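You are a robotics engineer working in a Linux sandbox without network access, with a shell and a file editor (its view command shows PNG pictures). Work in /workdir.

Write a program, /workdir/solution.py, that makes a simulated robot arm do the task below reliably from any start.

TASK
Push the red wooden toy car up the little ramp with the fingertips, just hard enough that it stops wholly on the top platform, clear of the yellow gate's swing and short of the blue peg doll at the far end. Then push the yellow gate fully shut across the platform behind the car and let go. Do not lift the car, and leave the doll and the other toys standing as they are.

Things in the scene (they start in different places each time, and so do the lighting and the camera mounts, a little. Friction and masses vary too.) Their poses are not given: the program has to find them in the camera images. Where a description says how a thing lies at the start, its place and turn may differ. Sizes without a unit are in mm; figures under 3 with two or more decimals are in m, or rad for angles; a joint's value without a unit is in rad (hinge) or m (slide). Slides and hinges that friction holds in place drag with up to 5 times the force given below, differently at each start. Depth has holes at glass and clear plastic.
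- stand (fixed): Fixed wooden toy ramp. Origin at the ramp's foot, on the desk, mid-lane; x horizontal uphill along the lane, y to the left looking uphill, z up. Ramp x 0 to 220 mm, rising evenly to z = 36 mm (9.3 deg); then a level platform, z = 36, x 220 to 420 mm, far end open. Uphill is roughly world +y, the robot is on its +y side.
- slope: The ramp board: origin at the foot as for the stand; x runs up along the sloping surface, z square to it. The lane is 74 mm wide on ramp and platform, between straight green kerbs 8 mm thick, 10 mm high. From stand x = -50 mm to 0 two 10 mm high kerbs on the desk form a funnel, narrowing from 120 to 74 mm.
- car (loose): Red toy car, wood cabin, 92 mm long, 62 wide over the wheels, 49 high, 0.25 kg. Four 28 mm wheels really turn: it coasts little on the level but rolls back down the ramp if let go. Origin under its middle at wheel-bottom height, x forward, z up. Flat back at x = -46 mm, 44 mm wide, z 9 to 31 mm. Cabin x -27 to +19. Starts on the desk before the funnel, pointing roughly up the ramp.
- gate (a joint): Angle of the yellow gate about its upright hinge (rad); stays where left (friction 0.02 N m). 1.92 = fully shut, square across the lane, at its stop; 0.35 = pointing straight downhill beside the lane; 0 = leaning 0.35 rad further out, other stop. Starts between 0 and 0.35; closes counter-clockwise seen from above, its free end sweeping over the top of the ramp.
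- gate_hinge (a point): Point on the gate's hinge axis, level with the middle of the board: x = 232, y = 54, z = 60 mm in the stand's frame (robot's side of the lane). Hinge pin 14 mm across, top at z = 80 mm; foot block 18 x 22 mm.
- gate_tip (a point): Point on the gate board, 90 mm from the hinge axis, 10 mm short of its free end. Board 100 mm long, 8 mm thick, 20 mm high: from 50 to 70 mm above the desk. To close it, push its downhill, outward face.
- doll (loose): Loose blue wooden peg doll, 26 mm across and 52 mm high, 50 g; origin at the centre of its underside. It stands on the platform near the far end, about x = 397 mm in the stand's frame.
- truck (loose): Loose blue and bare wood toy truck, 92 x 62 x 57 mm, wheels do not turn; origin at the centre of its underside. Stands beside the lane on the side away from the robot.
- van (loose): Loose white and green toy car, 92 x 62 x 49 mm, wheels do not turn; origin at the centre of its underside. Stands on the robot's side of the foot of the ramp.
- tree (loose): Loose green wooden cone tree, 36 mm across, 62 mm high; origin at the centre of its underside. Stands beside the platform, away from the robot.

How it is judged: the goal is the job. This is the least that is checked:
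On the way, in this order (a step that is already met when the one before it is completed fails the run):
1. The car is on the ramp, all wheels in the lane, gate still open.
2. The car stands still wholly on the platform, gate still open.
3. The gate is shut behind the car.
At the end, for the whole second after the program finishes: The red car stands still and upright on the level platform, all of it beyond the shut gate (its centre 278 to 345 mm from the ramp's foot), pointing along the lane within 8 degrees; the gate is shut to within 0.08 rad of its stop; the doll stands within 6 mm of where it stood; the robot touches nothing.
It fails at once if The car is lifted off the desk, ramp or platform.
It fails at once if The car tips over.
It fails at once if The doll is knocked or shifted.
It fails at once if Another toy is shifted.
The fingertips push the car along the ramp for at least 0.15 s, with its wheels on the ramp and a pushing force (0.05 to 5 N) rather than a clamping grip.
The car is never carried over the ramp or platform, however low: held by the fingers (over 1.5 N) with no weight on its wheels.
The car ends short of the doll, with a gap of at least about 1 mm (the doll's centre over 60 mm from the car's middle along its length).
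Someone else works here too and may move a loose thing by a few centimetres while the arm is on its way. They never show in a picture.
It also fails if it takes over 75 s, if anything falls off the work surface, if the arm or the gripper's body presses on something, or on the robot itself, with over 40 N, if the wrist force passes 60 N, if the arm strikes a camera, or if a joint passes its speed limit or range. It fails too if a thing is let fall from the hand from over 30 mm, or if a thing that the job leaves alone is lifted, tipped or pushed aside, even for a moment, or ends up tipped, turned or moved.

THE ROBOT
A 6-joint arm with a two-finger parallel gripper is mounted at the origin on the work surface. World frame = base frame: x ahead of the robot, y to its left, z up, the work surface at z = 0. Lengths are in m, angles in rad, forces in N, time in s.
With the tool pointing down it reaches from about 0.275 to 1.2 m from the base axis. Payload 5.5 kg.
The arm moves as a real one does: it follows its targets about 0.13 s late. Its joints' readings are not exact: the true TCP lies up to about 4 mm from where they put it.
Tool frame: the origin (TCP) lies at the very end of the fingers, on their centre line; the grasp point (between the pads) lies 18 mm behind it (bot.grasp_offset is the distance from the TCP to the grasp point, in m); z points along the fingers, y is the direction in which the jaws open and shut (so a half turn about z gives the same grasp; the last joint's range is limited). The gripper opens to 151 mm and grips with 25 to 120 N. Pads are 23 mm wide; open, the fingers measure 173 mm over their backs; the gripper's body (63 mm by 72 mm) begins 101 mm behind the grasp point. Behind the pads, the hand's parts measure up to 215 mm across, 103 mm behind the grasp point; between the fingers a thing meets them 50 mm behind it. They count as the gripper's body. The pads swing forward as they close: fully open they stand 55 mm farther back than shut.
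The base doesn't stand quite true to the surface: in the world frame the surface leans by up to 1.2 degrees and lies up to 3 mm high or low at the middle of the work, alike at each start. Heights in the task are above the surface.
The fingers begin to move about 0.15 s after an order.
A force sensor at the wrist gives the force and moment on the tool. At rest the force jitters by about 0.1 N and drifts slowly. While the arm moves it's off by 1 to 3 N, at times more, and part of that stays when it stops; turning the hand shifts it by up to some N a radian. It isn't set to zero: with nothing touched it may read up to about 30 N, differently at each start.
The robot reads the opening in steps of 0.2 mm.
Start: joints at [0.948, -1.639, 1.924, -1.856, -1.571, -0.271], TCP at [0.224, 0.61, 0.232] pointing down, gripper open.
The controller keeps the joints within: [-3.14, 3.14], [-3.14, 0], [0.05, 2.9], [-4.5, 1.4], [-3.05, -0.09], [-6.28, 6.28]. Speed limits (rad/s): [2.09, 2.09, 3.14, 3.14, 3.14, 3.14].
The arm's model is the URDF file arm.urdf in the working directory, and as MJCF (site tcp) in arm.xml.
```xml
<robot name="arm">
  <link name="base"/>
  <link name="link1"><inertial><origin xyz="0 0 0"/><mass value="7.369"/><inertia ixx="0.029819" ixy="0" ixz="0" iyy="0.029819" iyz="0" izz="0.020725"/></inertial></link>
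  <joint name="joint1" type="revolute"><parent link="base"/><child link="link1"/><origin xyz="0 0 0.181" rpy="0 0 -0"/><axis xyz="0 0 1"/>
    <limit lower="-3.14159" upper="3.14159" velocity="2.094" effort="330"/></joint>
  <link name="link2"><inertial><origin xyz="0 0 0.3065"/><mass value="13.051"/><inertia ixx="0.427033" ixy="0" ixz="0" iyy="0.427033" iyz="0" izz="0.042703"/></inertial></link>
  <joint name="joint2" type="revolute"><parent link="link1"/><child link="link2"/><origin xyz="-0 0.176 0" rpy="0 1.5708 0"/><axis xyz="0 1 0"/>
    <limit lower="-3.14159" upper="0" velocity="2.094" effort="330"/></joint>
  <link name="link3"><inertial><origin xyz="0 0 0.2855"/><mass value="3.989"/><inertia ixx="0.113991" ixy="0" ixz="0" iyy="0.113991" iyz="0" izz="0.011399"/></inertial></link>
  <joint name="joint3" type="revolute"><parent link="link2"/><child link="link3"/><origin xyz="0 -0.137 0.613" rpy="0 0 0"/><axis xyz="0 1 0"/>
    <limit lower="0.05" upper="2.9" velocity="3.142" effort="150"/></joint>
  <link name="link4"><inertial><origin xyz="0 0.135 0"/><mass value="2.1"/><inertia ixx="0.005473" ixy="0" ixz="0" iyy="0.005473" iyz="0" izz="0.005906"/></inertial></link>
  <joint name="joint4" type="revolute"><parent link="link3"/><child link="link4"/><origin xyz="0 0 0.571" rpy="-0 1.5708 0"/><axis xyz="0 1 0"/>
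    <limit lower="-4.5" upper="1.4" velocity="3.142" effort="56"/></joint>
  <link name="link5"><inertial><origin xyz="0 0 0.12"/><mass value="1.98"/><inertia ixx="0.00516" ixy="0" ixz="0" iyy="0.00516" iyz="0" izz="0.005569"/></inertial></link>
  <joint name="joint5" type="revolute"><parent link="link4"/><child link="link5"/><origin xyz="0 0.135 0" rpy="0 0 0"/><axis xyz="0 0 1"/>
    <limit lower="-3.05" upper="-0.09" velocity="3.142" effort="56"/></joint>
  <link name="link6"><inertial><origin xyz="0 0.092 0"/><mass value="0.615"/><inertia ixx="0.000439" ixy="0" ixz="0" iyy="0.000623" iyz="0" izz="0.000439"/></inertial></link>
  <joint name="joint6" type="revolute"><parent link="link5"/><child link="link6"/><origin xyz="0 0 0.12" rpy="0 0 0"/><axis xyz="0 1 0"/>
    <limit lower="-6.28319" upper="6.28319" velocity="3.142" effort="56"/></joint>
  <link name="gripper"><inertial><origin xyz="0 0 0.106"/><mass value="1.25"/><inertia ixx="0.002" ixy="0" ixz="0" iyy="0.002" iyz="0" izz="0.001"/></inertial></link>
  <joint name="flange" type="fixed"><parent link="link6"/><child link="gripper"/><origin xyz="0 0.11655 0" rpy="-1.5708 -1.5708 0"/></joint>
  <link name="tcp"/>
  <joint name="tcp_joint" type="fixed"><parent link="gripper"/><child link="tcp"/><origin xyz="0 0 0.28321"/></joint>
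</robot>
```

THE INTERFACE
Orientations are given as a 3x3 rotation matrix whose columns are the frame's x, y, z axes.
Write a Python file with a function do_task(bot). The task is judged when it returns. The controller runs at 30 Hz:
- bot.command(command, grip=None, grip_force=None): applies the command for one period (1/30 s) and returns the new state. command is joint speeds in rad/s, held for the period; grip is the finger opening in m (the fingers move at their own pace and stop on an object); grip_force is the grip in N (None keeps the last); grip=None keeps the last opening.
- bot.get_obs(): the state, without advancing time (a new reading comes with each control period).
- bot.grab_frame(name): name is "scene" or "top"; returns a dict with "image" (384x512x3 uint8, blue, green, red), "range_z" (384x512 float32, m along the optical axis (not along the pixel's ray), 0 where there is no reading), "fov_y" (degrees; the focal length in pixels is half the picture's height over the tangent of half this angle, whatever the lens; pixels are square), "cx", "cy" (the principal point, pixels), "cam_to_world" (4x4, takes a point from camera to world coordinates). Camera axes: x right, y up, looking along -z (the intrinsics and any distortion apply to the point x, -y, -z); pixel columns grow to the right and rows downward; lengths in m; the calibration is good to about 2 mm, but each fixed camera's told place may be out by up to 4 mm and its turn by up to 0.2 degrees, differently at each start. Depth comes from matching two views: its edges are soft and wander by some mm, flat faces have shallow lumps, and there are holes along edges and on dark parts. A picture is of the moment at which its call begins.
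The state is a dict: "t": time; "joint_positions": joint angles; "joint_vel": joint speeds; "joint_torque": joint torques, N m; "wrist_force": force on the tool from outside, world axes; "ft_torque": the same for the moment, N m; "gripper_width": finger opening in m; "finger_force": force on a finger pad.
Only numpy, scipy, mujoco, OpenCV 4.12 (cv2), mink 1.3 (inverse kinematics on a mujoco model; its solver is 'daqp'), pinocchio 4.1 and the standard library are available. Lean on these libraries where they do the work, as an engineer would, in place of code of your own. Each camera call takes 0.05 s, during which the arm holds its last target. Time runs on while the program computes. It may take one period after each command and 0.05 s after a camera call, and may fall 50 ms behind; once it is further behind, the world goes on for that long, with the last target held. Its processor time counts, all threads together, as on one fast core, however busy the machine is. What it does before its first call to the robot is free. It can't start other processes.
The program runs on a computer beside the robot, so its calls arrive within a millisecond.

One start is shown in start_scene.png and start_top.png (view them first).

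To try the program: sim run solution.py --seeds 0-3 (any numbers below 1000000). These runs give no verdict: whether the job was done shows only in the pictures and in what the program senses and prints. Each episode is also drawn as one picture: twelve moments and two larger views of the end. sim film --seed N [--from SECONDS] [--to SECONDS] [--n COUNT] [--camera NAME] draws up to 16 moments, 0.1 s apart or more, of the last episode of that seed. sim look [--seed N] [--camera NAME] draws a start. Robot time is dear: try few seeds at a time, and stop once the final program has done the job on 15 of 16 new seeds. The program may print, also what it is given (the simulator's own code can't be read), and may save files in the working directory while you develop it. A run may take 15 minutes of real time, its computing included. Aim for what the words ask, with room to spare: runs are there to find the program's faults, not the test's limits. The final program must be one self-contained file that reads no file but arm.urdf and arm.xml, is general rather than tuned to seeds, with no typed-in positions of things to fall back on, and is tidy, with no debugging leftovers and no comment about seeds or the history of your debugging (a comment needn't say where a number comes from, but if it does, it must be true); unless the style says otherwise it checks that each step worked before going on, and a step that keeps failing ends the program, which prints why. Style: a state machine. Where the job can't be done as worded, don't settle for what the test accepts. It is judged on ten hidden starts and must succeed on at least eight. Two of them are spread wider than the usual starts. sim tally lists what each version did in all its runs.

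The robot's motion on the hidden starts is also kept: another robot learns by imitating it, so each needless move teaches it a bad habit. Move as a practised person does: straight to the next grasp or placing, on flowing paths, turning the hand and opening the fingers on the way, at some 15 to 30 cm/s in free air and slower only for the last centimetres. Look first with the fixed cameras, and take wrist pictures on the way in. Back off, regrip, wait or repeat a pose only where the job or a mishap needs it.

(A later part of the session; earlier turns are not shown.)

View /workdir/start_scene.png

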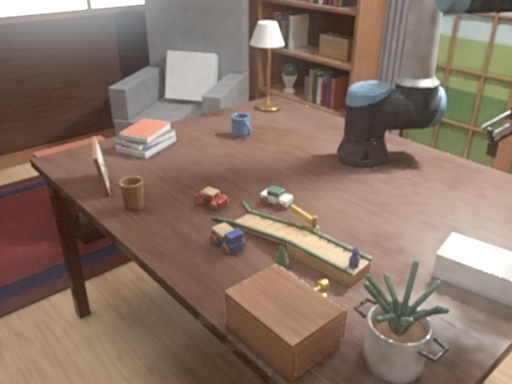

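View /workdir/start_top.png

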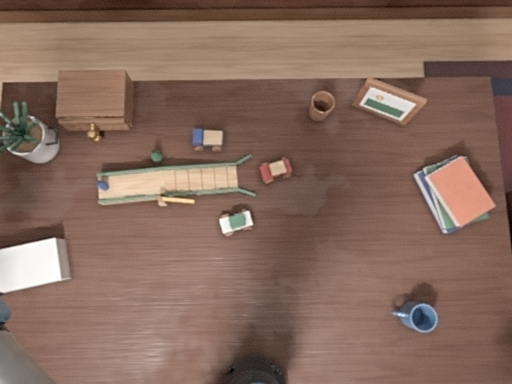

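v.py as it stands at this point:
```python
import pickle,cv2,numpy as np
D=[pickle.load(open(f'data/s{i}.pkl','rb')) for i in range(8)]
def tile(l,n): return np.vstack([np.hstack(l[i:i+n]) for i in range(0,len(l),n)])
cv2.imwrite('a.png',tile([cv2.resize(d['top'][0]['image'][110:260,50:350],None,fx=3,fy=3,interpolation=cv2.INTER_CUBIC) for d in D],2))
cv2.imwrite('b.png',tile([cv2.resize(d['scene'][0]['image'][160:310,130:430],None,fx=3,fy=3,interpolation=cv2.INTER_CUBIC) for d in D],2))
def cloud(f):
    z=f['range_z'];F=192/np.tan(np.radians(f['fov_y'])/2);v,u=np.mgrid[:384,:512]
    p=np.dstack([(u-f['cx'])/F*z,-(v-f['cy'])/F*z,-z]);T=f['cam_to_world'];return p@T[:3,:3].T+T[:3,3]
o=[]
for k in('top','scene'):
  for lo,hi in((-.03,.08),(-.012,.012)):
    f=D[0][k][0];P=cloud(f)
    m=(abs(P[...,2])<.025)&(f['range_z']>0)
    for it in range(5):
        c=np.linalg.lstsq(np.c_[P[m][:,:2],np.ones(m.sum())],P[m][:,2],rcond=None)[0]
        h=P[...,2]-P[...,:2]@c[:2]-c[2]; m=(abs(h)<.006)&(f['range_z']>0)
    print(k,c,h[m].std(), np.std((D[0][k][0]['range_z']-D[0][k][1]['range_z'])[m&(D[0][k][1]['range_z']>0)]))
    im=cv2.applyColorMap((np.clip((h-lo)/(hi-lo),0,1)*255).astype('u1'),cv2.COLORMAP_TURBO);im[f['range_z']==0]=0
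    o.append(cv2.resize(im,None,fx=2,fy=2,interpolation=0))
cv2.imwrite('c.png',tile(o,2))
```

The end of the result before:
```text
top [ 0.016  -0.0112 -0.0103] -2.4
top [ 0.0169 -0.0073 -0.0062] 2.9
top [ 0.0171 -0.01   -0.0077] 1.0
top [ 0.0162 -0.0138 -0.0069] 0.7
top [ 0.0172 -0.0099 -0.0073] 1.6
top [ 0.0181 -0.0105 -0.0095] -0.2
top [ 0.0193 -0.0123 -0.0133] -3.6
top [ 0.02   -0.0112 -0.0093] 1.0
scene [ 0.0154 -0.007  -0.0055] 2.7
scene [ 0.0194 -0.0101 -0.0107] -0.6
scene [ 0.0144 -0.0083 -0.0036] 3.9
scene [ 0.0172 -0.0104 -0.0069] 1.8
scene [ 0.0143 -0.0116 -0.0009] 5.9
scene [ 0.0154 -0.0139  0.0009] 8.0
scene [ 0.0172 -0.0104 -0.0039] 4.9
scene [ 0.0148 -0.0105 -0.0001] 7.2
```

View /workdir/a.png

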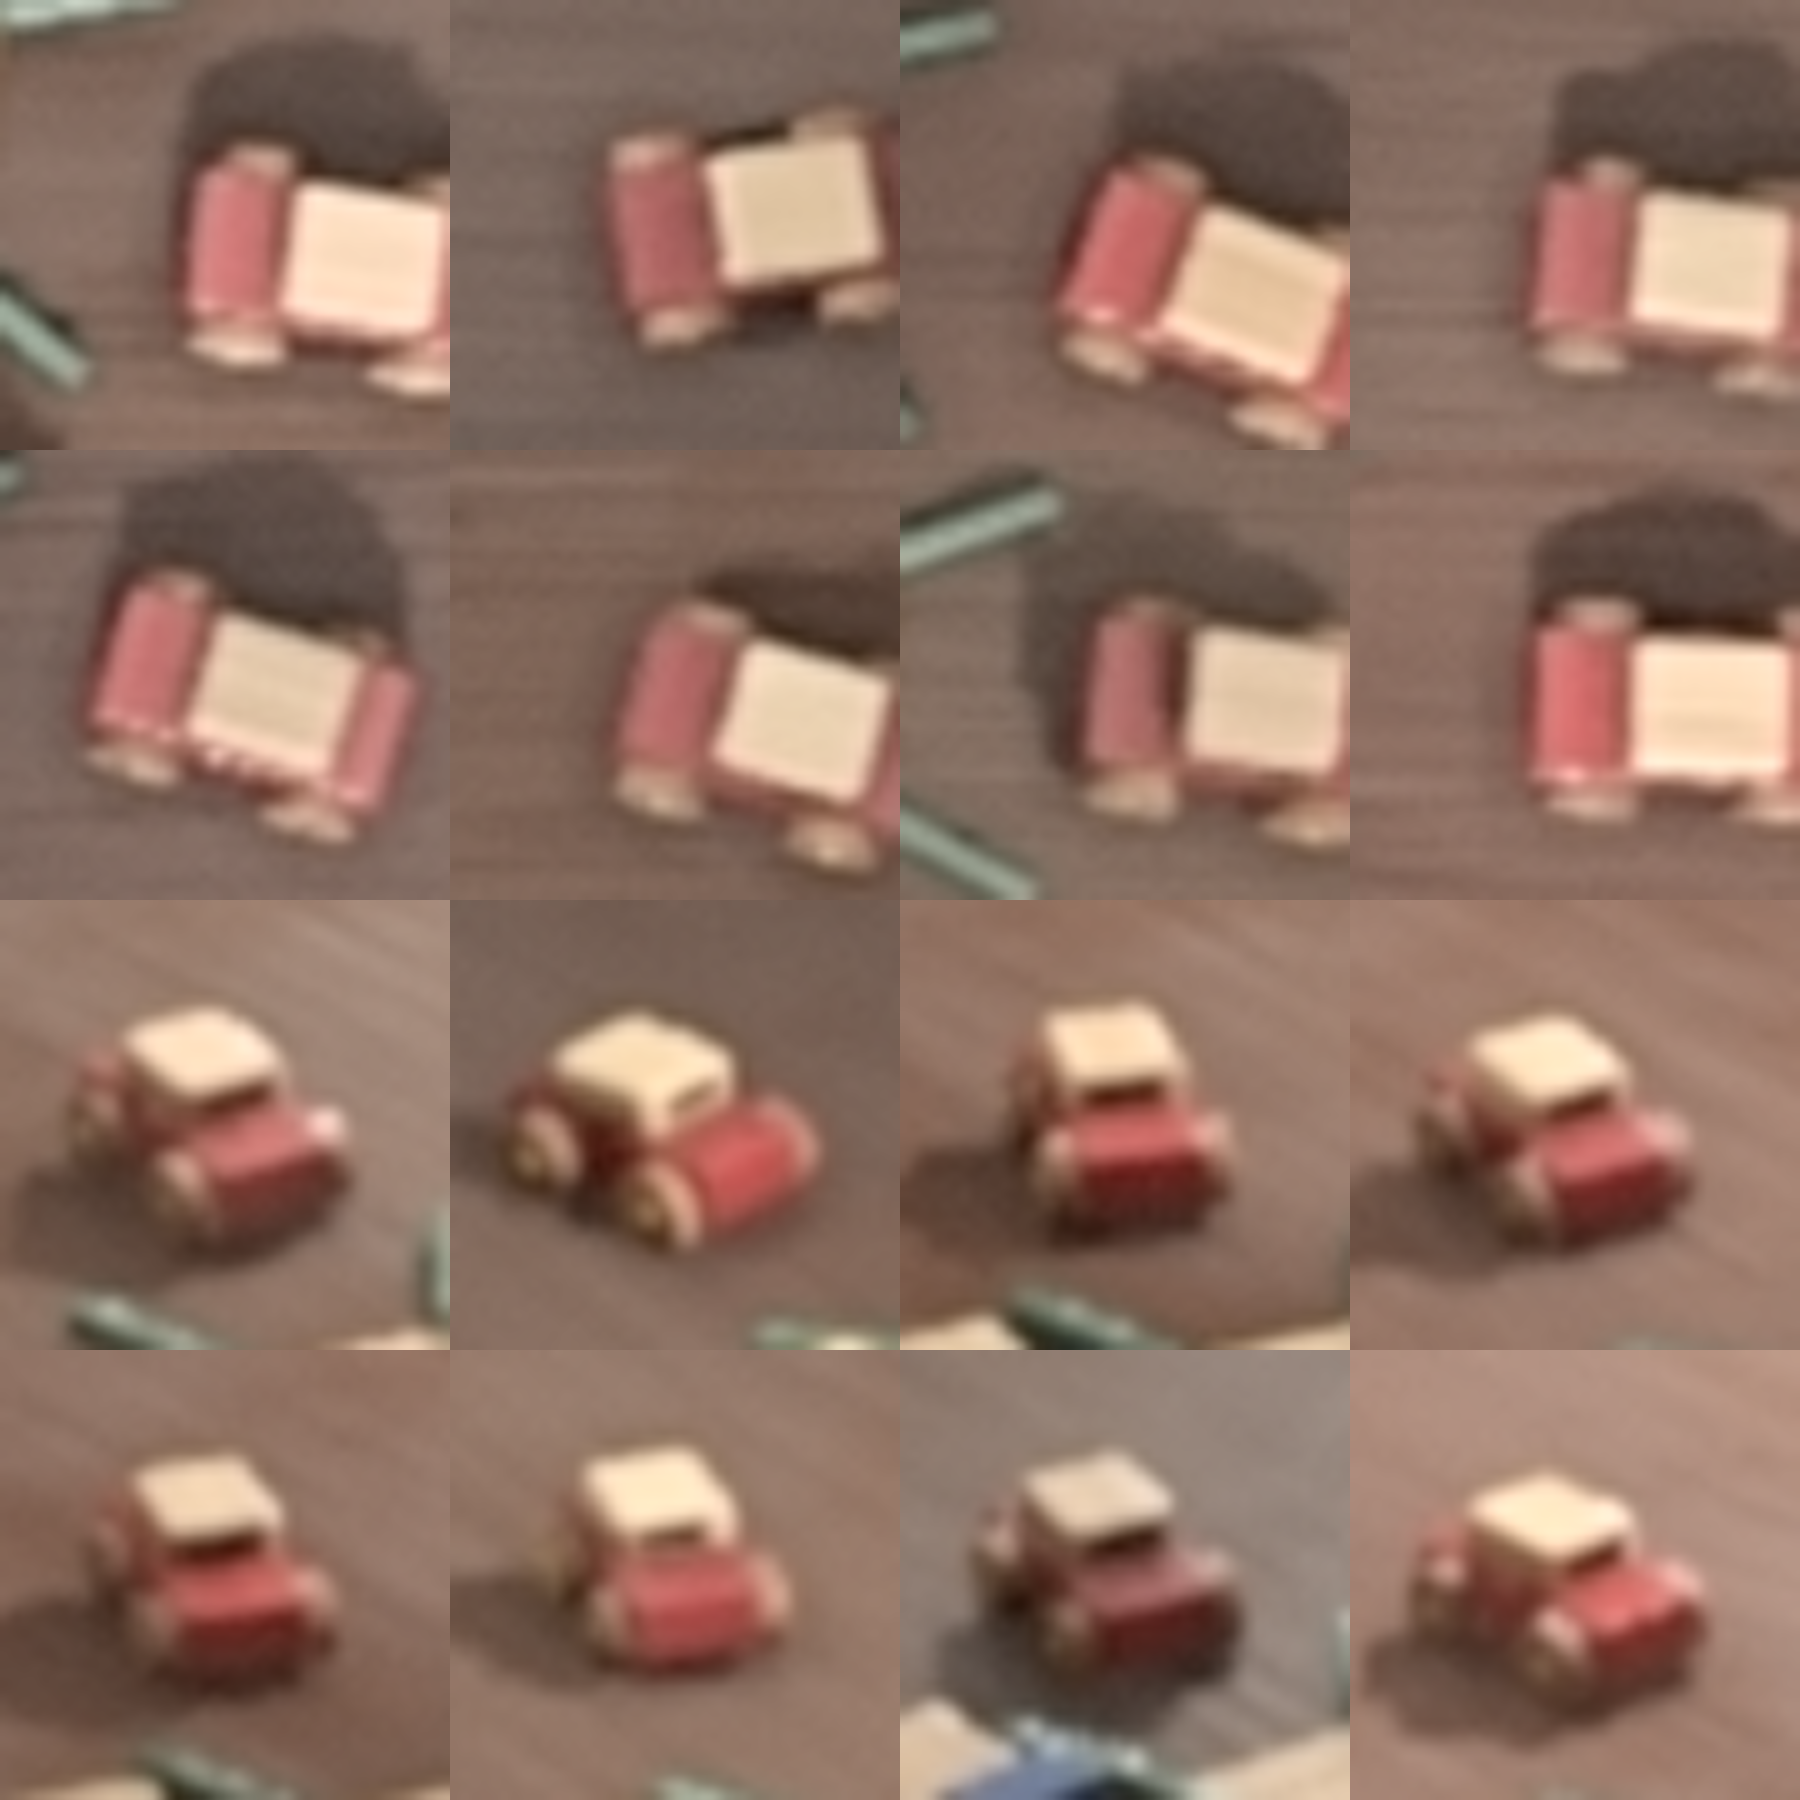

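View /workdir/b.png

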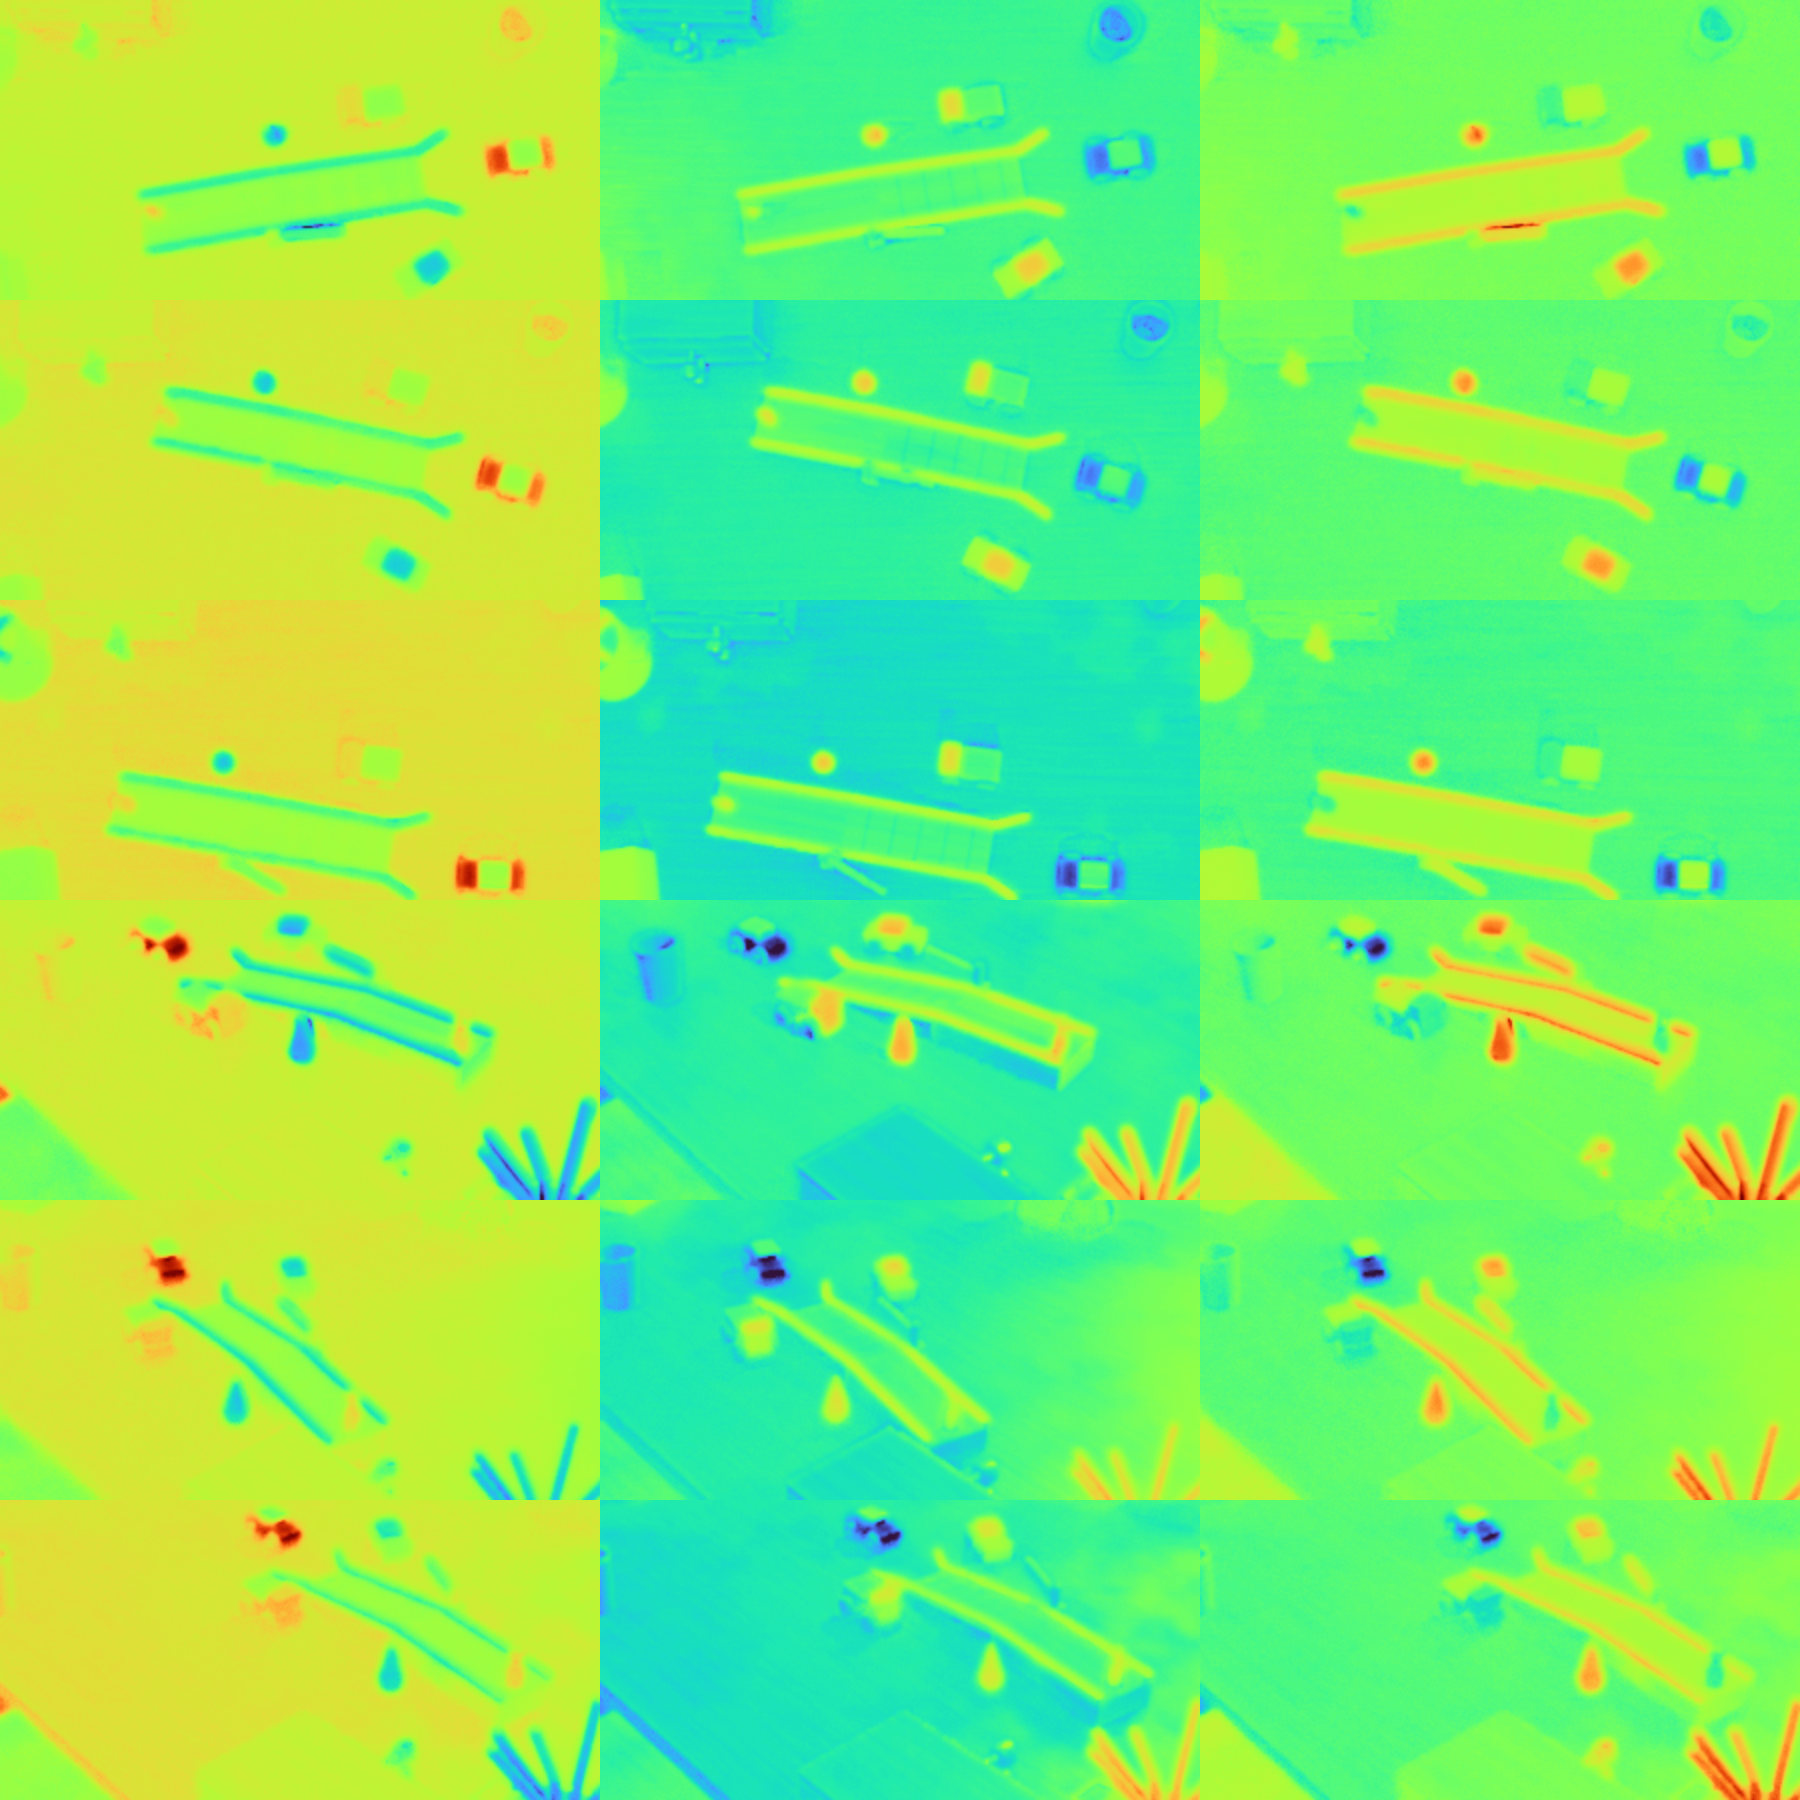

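```bash
cd /workdir; cat > perc.py <<'E'
import cv2
import mujoco
import numpy as np
from scipy.ndimage import gaussian_filter1d
from scipy.spatial.transform import Rotation

cv2.setNumThreads(1)
MM = 1e-3

# ---------------------------------------------------------------- the toys' sizes (stand frame)
RAMP_END, LANE_END, DECK_Z = 0.220, 0.420, 0.036
LANE_HALF, KERB_WIDTH, KERB_HEIGHT = 0.037, 0.008, 0.010
FUNNEL_X, FUNNEL_HALF = -0.050, 0.060
CAR_HALF_LENGTH, CAR_HALF_WIDTH, AXLE_X, WHEEL_RADIUS = 0.046, 0.031, 0.029, 0.014
HINGE = np.array([0.232, 0.054])
GATE_DOWNHILL, GATE_SHUT, GATE_HALF_THICKNESS = 0.35, 1.92, 0.004


class Failure(Exception):
    """A step cannot be completed; the message says why."""


# ---------------------------------------------------------------- geometry
def pose_matrix(x, y, yaw, z=0.0):
    c, s = np.cos(yaw), np.sin(yaw)
    return np.array([[c, -s, 0, x], [s, c, 0, y], [0, 0, 1, z], [0, 0, 0, 1.0]])


def transform(matrix, points):
    return np.asarray(points) @ matrix[:3, :3].T + matrix[:3, 3]


def heading(yaw):
    return np.array([np.cos(yaw), np.sin(yaw)])


def lane_height(x):
    return np.interp(x, [0, RAMP_END], [0, DECK_Z])


# ---------------------------------------------------------------- shape models
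def prism(base, shift, top, side):
    """Faces (corners, outward normal, paint) of a convex polygon swept along shift.

    Faces with the same paint share a colour; side=None gives every side a paint of its own.
    """
    a = np.array(base, float)
    b = a + shift
    middle = (a + b).mean(0) / 2
    polygons = [(a, top), (b, top)]
    polygons += [(np.array([a[i - 1], a[i], b[i], b[i - 1]]), side or f"{top} {i}") for i in range(len(a))]
    faces = []
    for corners, paint in polygons:
        normal = np.cross(corners[1] - corners[0], corners[2] - corners[0])
        faces.append((corners, normal * np.sign(normal @ (corners[0] - middle)), paint))
    return faces


def box(x0, x1, y0, y1, z0, z1, top, side=None):
    return prism([(x0, y0, z0), (x1, y0, z0), (x1, y1, z0), (x0, y1, z0)], (0, 0, z1 - z0), top, side)


def stand_faces(near):
    """The stand, in painting order for a camera on the side whose y has the sign `near`."""
    def kerb(s):
        knots = [(FUNNEL_X, FUNNEL_HALF), (0, LANE_HALF), (RAMP_END, LANE_HALF), (LANE_END, LANE_HALF)]
        knots = np.array([(x, s * y, lane_height(x)) for x, y in knots])
        faces = []
        for a, b in zip(knots, knots[1:]):
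            out = np.cross((0, 0, s), b - a)
            out *= KERB_WIDTH / np.linalg.norm(out)
            faces += prism([a, b, b + out, a + out], (0, 0, KERB_HEIGHT), "kerb", "kerb side")
        return faces

    w = LANE_HALF + KERB_WIDTH
    ramp = prism([(0, -w, 0), (RAMP_END, -w, DECK_Z), (RAMP_END, w, DECK_Z), (0, w, 0)],
                 (0, 0, -MM / 10), "ramp", "ramp")
    return box(RAMP_END, LANE_END, -w, w, 0, DECK_Z, "deck") + ramp + kerb(-near) + kerb(near)


def car_faces(near):
    """The car, in painting order for a camera on the side whose y has the sign `near`."""
    def wheels(s):
        rim = WHEEL_RADIUS * heading(np.linspace(0, 2 * np.pi, 10, endpoint=False)).T
        return [face for x in (-AXLE_X, AXLE_X) for face in
                prism([(x + dx, s * CAR_HALF_WIDTH, WHEEL_RADIUS + dz) for dx, dz in rim],
                      (0, -s * 0.008, 0), "hub", "tyre")]

    body = box(-CAR_HALF_LENGTH, CAR_HALF_LENGTH, -0.022, 0.022, 0.009, 0.031, "body")
    cabin = box(-0.027, 0.019, -0.019, 0.019, 0.031, 0.049, "cabin")
    window = box(0.019, 0.0192, -0.014, 0.014, 0.035, 0.044, "window", "window")
    return wheels(-near) + body + cabin + window + wheels(near)


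def gate_faces(_near):
    """The gate board, with x running out from the hinge."""
    return box(0.007, 0.100, -GATE_HALF_THICKNESS, GATE_HALF_THICKNESS, 0.050, 0.070, "gate", "gate side")


def gate_matrix(angle):
    return pose_matrix(*HINGE, np.pi + angle - GATE_DOWNHILL)


# ---------------------------------------------------------------- vision
class View:
    """One picture, with the camera's pose in the frame in which things are to be measured."""

    def __init__(self, frame, pose=None):
        self.image, self.depth = frame["image"], frame["range_z"]
        self.pose = np.array(frame["cam_to_world"]) if pose is None else pose
        self.focal = self.depth.shape[0] / 2 / np.tan(np.radians(frame["fov_y"]) / 2)
        self.centre = np.array([frame["cx"], frame["cy"]])

    def rebase(self, origin):
        """Measure from now on in the frame `origin`."""
        self.pose = np.linalg.inv(origin) @ self.pose

    def project(self, points):
        p = (np.asarray(points) - self.pose[:3, 3]) @ self.pose[:3, :3]
        return self.centre + self.focal * p[..., :2] * (-1, 1) / p[..., 2:]

    def points(self, mask):
        """The 3D points of the masked pixels that have a depth reading."""
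        v, u = np.nonzero(mask & (self.depth > 0))
        rays = np.c_[(np.c_[u, v] - self.centre) * (1, -1) / self.focal, -np.ones(len(u))]
        return transform(self.pose, rays * self.depth[v, u, None])

    def tint(self, blue, green, red):
        """A weighted sum of the colour channels, relative to the brightness."""
        mix = cv2.transform(self.image.astype(np.float32), np.float32([[blue, green, red], [1, 1, 1]]))
        return mix[..., 0] / (mix[..., 1] + 30)

    def sample(self, picture, points):
        """The picture's values at a 2D array of 3D points."""
        return cv2.remap(picture, self.project(points).astype(np.float32), None, cv2.INTER_LINEAR)


class ShapeFit:
    """Refines a pose by painting a shape in its best flat colours and comparing with the picture."""

    def __init__(self, view, shape, place, guess, fineness=4, margin=6):
        self.view, self.place, self.fineness = view, place, fineness
        faces = shape(1 if self._eye(place(*guess))[1] > 0 else -1)
        paints = sorted({face[2] for face in faces})
        self.labels = [1 + paints.index(face[2]) for face in faces]
        self.layers = len(paints) + 1
        self.corners = np.vstack([face[0] for face in faces])
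        self.normals = np.array([face[1] for face in faces])
        self.starts = np.cumsum([0] + [len(face[0]) for face in faces])
        pixels = view.project(transform(place(*guess), self.corners))
        self.low = np.maximum(pixels.min(0).astype(int) - margin, 0)
        high = pixels.max(0).astype(int) + margin + 1
        crop = view.image[self.low[1]:high[1], self.low[0]:high[0]]
        self.size = crop.shape[:2]
        self.seen = cv2.cvtColor(crop, cv2.COLOR_BGR2YCrCb).reshape(-1, 3).astype(np.float32)
        index = np.arange(len(self.seen)).reshape(self.size)
        self.bins = self.layers * index.repeat(fineness, 0).repeat(fineness, 1)

    def _eye(self, matrix):
        return (self.view.pose[:3, 3] - matrix[:3, 3]) @ matrix[:3, :3]

    def residual(self, params):
        matrix = self.place(*params)
        pixels = self.view.project(transform(matrix, self.corners)) - self.low
        pixels = np.round(((pixels + 0.5) * self.fineness - 0.5) * 16).astype(np.int32)
        facing = np.sum((self._eye(matrix) - self.corners[self.starts[:-1]]) * self.normals, 1) > 0
        canvas = np.zeros(self.bins.shape, np.uint8)
        for i in np.flatnonzero(facing):
            cv2.fillConvexPoly(canvas, pixels[self.starts[i]:self.starts[i + 1]], self.labels[i], shift=4)
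        cover = np.bincount((self.bins + canvas).ravel(), minlength=len(self.seen) * self.layers)
        cover = cover.astype(np.float32).reshape(*self.size, -1) / self.fineness ** 2
        errors = []
        # The cameras blur colour much more than brightness; colour is less upset by shadows.
        for seen, blur, weight in ((self.seen[:, :1], 0.6, 1), (self.seen[:, 1:], 1.5, 4)):
            basis = cv2.GaussianBlur(cover, (7, 7), blur).reshape(-1, self.layers)
            colours = np.linalg.solve(basis.T @ basis + 1e-3 * np.eye(self.layers), basis.T @ seen)
            errors.append(weight * (basis @ colours.astype(np.float32) - seen).ravel())
        return np.concatenate(errors)

    @staticmethod
    def cost(residual):
        return np.log1p((residual / 25) ** 2).mean()

    def solve(self, guesses, steps, rounds=6):
        """Robust Gauss-Newton from the best guess, with differences wide enough to span the raster."""
        params = np.array(min(guesses, key=lambda g: self.cost(self.residual(g))), float)
        for _ in range(rounds):
            pairs = [(self.residual(params + d), self.residual(params - d)) for d in np.diag(steps)]
            slope = np.array([(a - b) / 2 for a, b in pairs])
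            error = self.residual(params)
            weighted = slope / (1 + (error / 25) ** 2)
            move = np.linalg.solve(weighted @ slope.T + np.eye(len(steps)), -weighted @ error)
            params += np.clip(1.5 * move, -4, 4) * steps
            if np.abs(move).max() < 0.1:
                break
        return params


def find_desk(view):
    """The frame on the desk's plane that lies nearest to the world frame."""
    grid = np.zeros(view.depth.shape, bool)
    grid[::3, ::3] = True
    p = view.points(grid)
    p = p[(np.abs(p[:, 2]) < 0.03) & (p[:, 0] > 0.1) & (np.hypot(p[:, 0], p[:, 1]) < 1.0)]
    if len(p) < 500:
        raise Failure("the desk is not in view")
    terms, keep = np.c_[p[:, :2], np.ones(len(p))], np.ones(len(p), bool)
    for band in (0.012, 0.008, 0.006, 0.006):
        plane = np.linalg.lstsq(terms[keep], p[keep, 2], rcond=None)[0]
        keep = np.abs(terms @ plane - p[:, 2]) < band
    desk = pose_matrix(0, 0, 0, plane[2])
    desk[:3, :3] = Rotation.from_rotvec([plane[1], -plane[0], 0]).as_matrix()
    return desk


def search_stand(view):
    """Rough (x, y, yaw) of the stand on the desk: the best match of its kerbs to thin green lines."""
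    green = cv2.morphologyEx(view.tint(0, 1, -1), cv2.MORPH_TOPHAT, np.ones((9, 9), np.uint8))
    p = view.points(green > 0.035)
    p = p[(p[:, 2] > -0.008) & (p[:, 2] < 0.06) & (np.hypot(p[:, 0], p[:, 1]) < 1.2), :2]
    if len(p) < 100:
        raise Failure("the ramp's green kerbs are not in view")
    cell = 0.005
    low = p.min(0) - 0.1
    shape = ((p.max(0) + 0.1 - low) / cell).astype(int)
    seen = np.unique(np.round((p - low) / cell).astype(int), axis=0)
    x = np.r_[np.arange(FUNNEL_X, 0, 0.005), np.arange(0, LANE_END, 0.015)]
    y = np.interp(x, [FUNNEL_X, 0], [FUNNEL_HALF, LANE_HALF]) + KERB_WIDTH / 2
    kerbs = np.r_[np.c_[x, y], np.c_[x, -y]]
    best = (0, None)
    for yaw in np.pi / 2 + np.radians(np.arange(-50, 51, 1.0)):
        offsets = np.round(kerbs @ pose_matrix(0, 0, yaw)[:2, :2].T / cell).astype(int)
        i, j = seen[:, :1] - offsets[:, 0], seen[:, 1:] - offsets[:, 1]
        inside = (i >= 0) & (j >= 0) & (i < shape[0]) & (j < shape[1])
        votes = np.bincount((i * shape[1] + j)[inside], minlength=shape.prod())
        votes = cv2.GaussianBlur(votes.reshape(shape).astype(np.float32), (3, 3), 0.7)
        _, score, _, (j, i) = cv2.minMaxLoc(votes)
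        if score > best[0]:
            best = (score, np.r_[low + cell * np.array([i, j]), yaw])
    if best[0] < 0.5 * len(kerbs):
        raise Failure("nothing in view looks like the ramp")
    return best[1]


def find_stand(top, scene):
    """The stand's frame in the world. Rebases each view on the stand as that camera sees it."""
    middle = np.array([0.15, 0, 0.025])
    guess, frames, weights = None, [], []
    for view, across_ray, along_ray in ((top, 2.5, 3.0), (scene, 3.0, 8.0)):
        eye = view.pose[:3, 3]
        desk = find_desk(view)
        view.rebase(desk)
        if guess is None:
            guess = search_stand(view)
            guesses = [guess]
        else:
            guesses = [guess + (dx, dy, 0) for dx in (-0.007, 0, 0.007) for dy in (-0.007, 0, 0.007)]
        guess = ShapeFit(view, stand_faces, pose_matrix, guess, fineness=3).solve(guesses, (1.5 * MM, 2 * MM, 0.006))
        view.rebase(pose_matrix(*guess))
        frames.append(desk @ pose_matrix(*guess))
        ray = transform(frames[-1], middle) - eye
        along = np.outer(ray, ray) / (ray @ ray)
        weights.append(along / along_ray ** 2 + (np.eye(3) - along) / across_ray ** 2)
    spots = [transform(frame, middle) for frame in frames]
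    if np.linalg.norm(spots[0] - spots[1]) > 0.03:
        raise Failure("the two cameras disagree about where the ramp is")
    stand = np.eye(4)
    stand[:3, :3] = Rotation.from_matrix([frame[:3, :3] for frame in frames]).mean([2, 1]).as_matrix()
    spot = np.linalg.solve(sum(weights), sum(w @ s for w, s in zip(weights, spots)))
    stand[:3, 3] = spot - stand[:3, :3] @ middle
    print('cams', ((spots[1]-spots[0])*1e3).round(1), ((spot-spots[0])*1e3).round(1))  #DBG
    return stand


def find_car(view, x_range, floor):
    """The car's (x, y, yaw) on level ground at height `floor` within x_range, or None if it is not seen."""
    p = view.points(view.tint(1, -2, 1) > 0.10)
    p = p[(p[:, 0] > x_range[0]) & (p[:, 0] < x_range[1]) & (np.abs(p[:, 1]) < 0.2)
          & (p[:, 2] > floor + 0.008) & (p[:, 2] < floor + 0.055)]
    if len(p) < 30:
        return None
    p = p[np.linalg.norm(p - np.median(p, 0), axis=1) < 0.1]
    x, y = np.percentile(p[:, 0], 95) - CAR_HALF_LENGTH, np.percentile(p[:, 1], [5, 95]).mean()
    fit = ShapeFit(view, car_faces, lambda *pose: pose_matrix(*pose, floor), (x, y, 0), margin=8)
    guesses = [(x + dx, y + dy, yaw) for dx in (-0.004, 0.004) for dy in (-0.008, 0, 0.008) for yaw in (-0.3, 0, 0.3)]
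    return fit.solve(guesses, (1.5 * MM, 1.5 * MM, 0.04), rounds=8)


def find_gate(view):
    """The gate's angle, or None if no yellow board shows anywhere on its swing."""
    angles = np.arange(-0.1, GATE_SHUT + 0.15, 0.03)
    board = [(r, 0, z) for r in np.linspace(0.02, 0.095, 16) for z in (0.056, 0.062, 0.068)]
    yellow = view.sample(view.tint(-1, 1.5, -0.5), np.array([transform(gate_matrix(a), board) for a in angles]))
    score = yellow.mean(1)
    print('gate score',score.max().round(3),np.sort(score)[-15].round(3),angles[score.argmax()].round(2))  #DBG
    guess = [angles[score.argmax()]]
    return ShapeFit(view, gate_faces, gate_matrix, guess, margin=3).solve([guess], [0.02])[0]


def find_doll(view):
    """The doll's (x, y) on the platform, or None if it is not seen standing there."""
    p = view.points(view.tint(1, 0, -1) > 0.08)
    p = p[(p[:, 0] > RAMP_END) & (p[:, 0] < LANE_END + 0.02) & (np.abs(p[:, 1]) < LANE_HALF + 0.005)
          & (p[:, 2] > DECK_Z + 0.012) & (p[:, 2] < DECK_Z + 0.07)]
    return np.median(p[:, :2], 0) if len(p) >= 10 else None
E
cat > t1.py <<'E'
from perc import *
import pickle,time
np.set_printoptions(suppress=True,precision=1,linewidth=150)
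o=[]
for i in range(8):
    d=pickle.load(open(f'data/s{i}.pkl','rb'))
    V=[View(d[k][0]) for k in('top','scene')]
    t=time.time();S=find_stand(*V);print(i,'stand',S[:3,3]*1e3,np.degrees(np.arctan2(S[1,0],S[0,0])).round(1),'z',(transform(np.linalg.inv(S),[.6,.15,0])[2]*-1e3).round(1),round(time.time()-t,2))
    for v,k in zip(V,('top','scene')):
        t=time.time();c=find_car(v,(-.35,.02),0);t=time.time()-t;g=find_gate(v)
        print('   ',k,*[find_car(View(f,v.pose),(-.35,.02),0)*[1e3,1e3,57.3] for f in d[k]],round(t,3),'gate',round(g,3),'doll',find_doll(v)*1e3)
        if i in(1,4,6,7):
            c0=(v.project([.13,0,0])-[110,55]).astype(int)
            im=cv2.resize(v.image[c0[1]:c0[1]+110,c0[0]:c0[0]+220],None,fx=4,fy=4,interpolation=cv2.INTER_CUBIC)
            for F,M in((stand_faces(1),np.eye(4)),(car_faces(1),pose_matrix(*c)),(gate_faces(1),gate_matrix(g))):
                for co,n,p in F:
                    if p in('kerb','body','cabin','gate','hub') and n@(transform(np.linalg.inv(M),v.pose[:3,3])-co[0])>0: cv2.polylines(im,[((v.project(transform(M,co))-c0+.5)*4).astype('i4')],True,(255,0,0))
            o.append(im)
cv2.imwrite('a.png',np.vstack([np.hstack(o[i:i+2]) for i in range(0,8,2)]))
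E
OMP_NUM_THREADS=1 OPENBLAS_NUM_THREADS=1 python3 t1.py
```

View /workdir/a.png

```text
cams [-2.1 -0.4  4.8] [-1.1 -0.4  2.3]
0 stand [569.8 -16.7   1.1] 76.0 z -0.0 0.18
gate score 0.065 0.047 0.14
    top [-119.6   15.     5.6] [-119.6   15.     5.6] [-119.6   15.     5.6] 0.02 gate 0.018 doll [395.8  17.2]
gate score 0.073 0.035 0.08
Traceback (most recent call last):
  File "/workdir/t1.py", line 11, in <module>
    print('   ',k,*[find_car(View(f,v.pose),(-.35,.02),0)*[1e3,1e3,57.3] for f in d[k]],round(t,3),'gate',round(g,3),'doll',find_doll(v)*1e3)
                                                                                                                            ~~~~~~~~~~~~^~~~
TypeError: unsupported operand type(s) for *: 'NoneType' and 'float'
```

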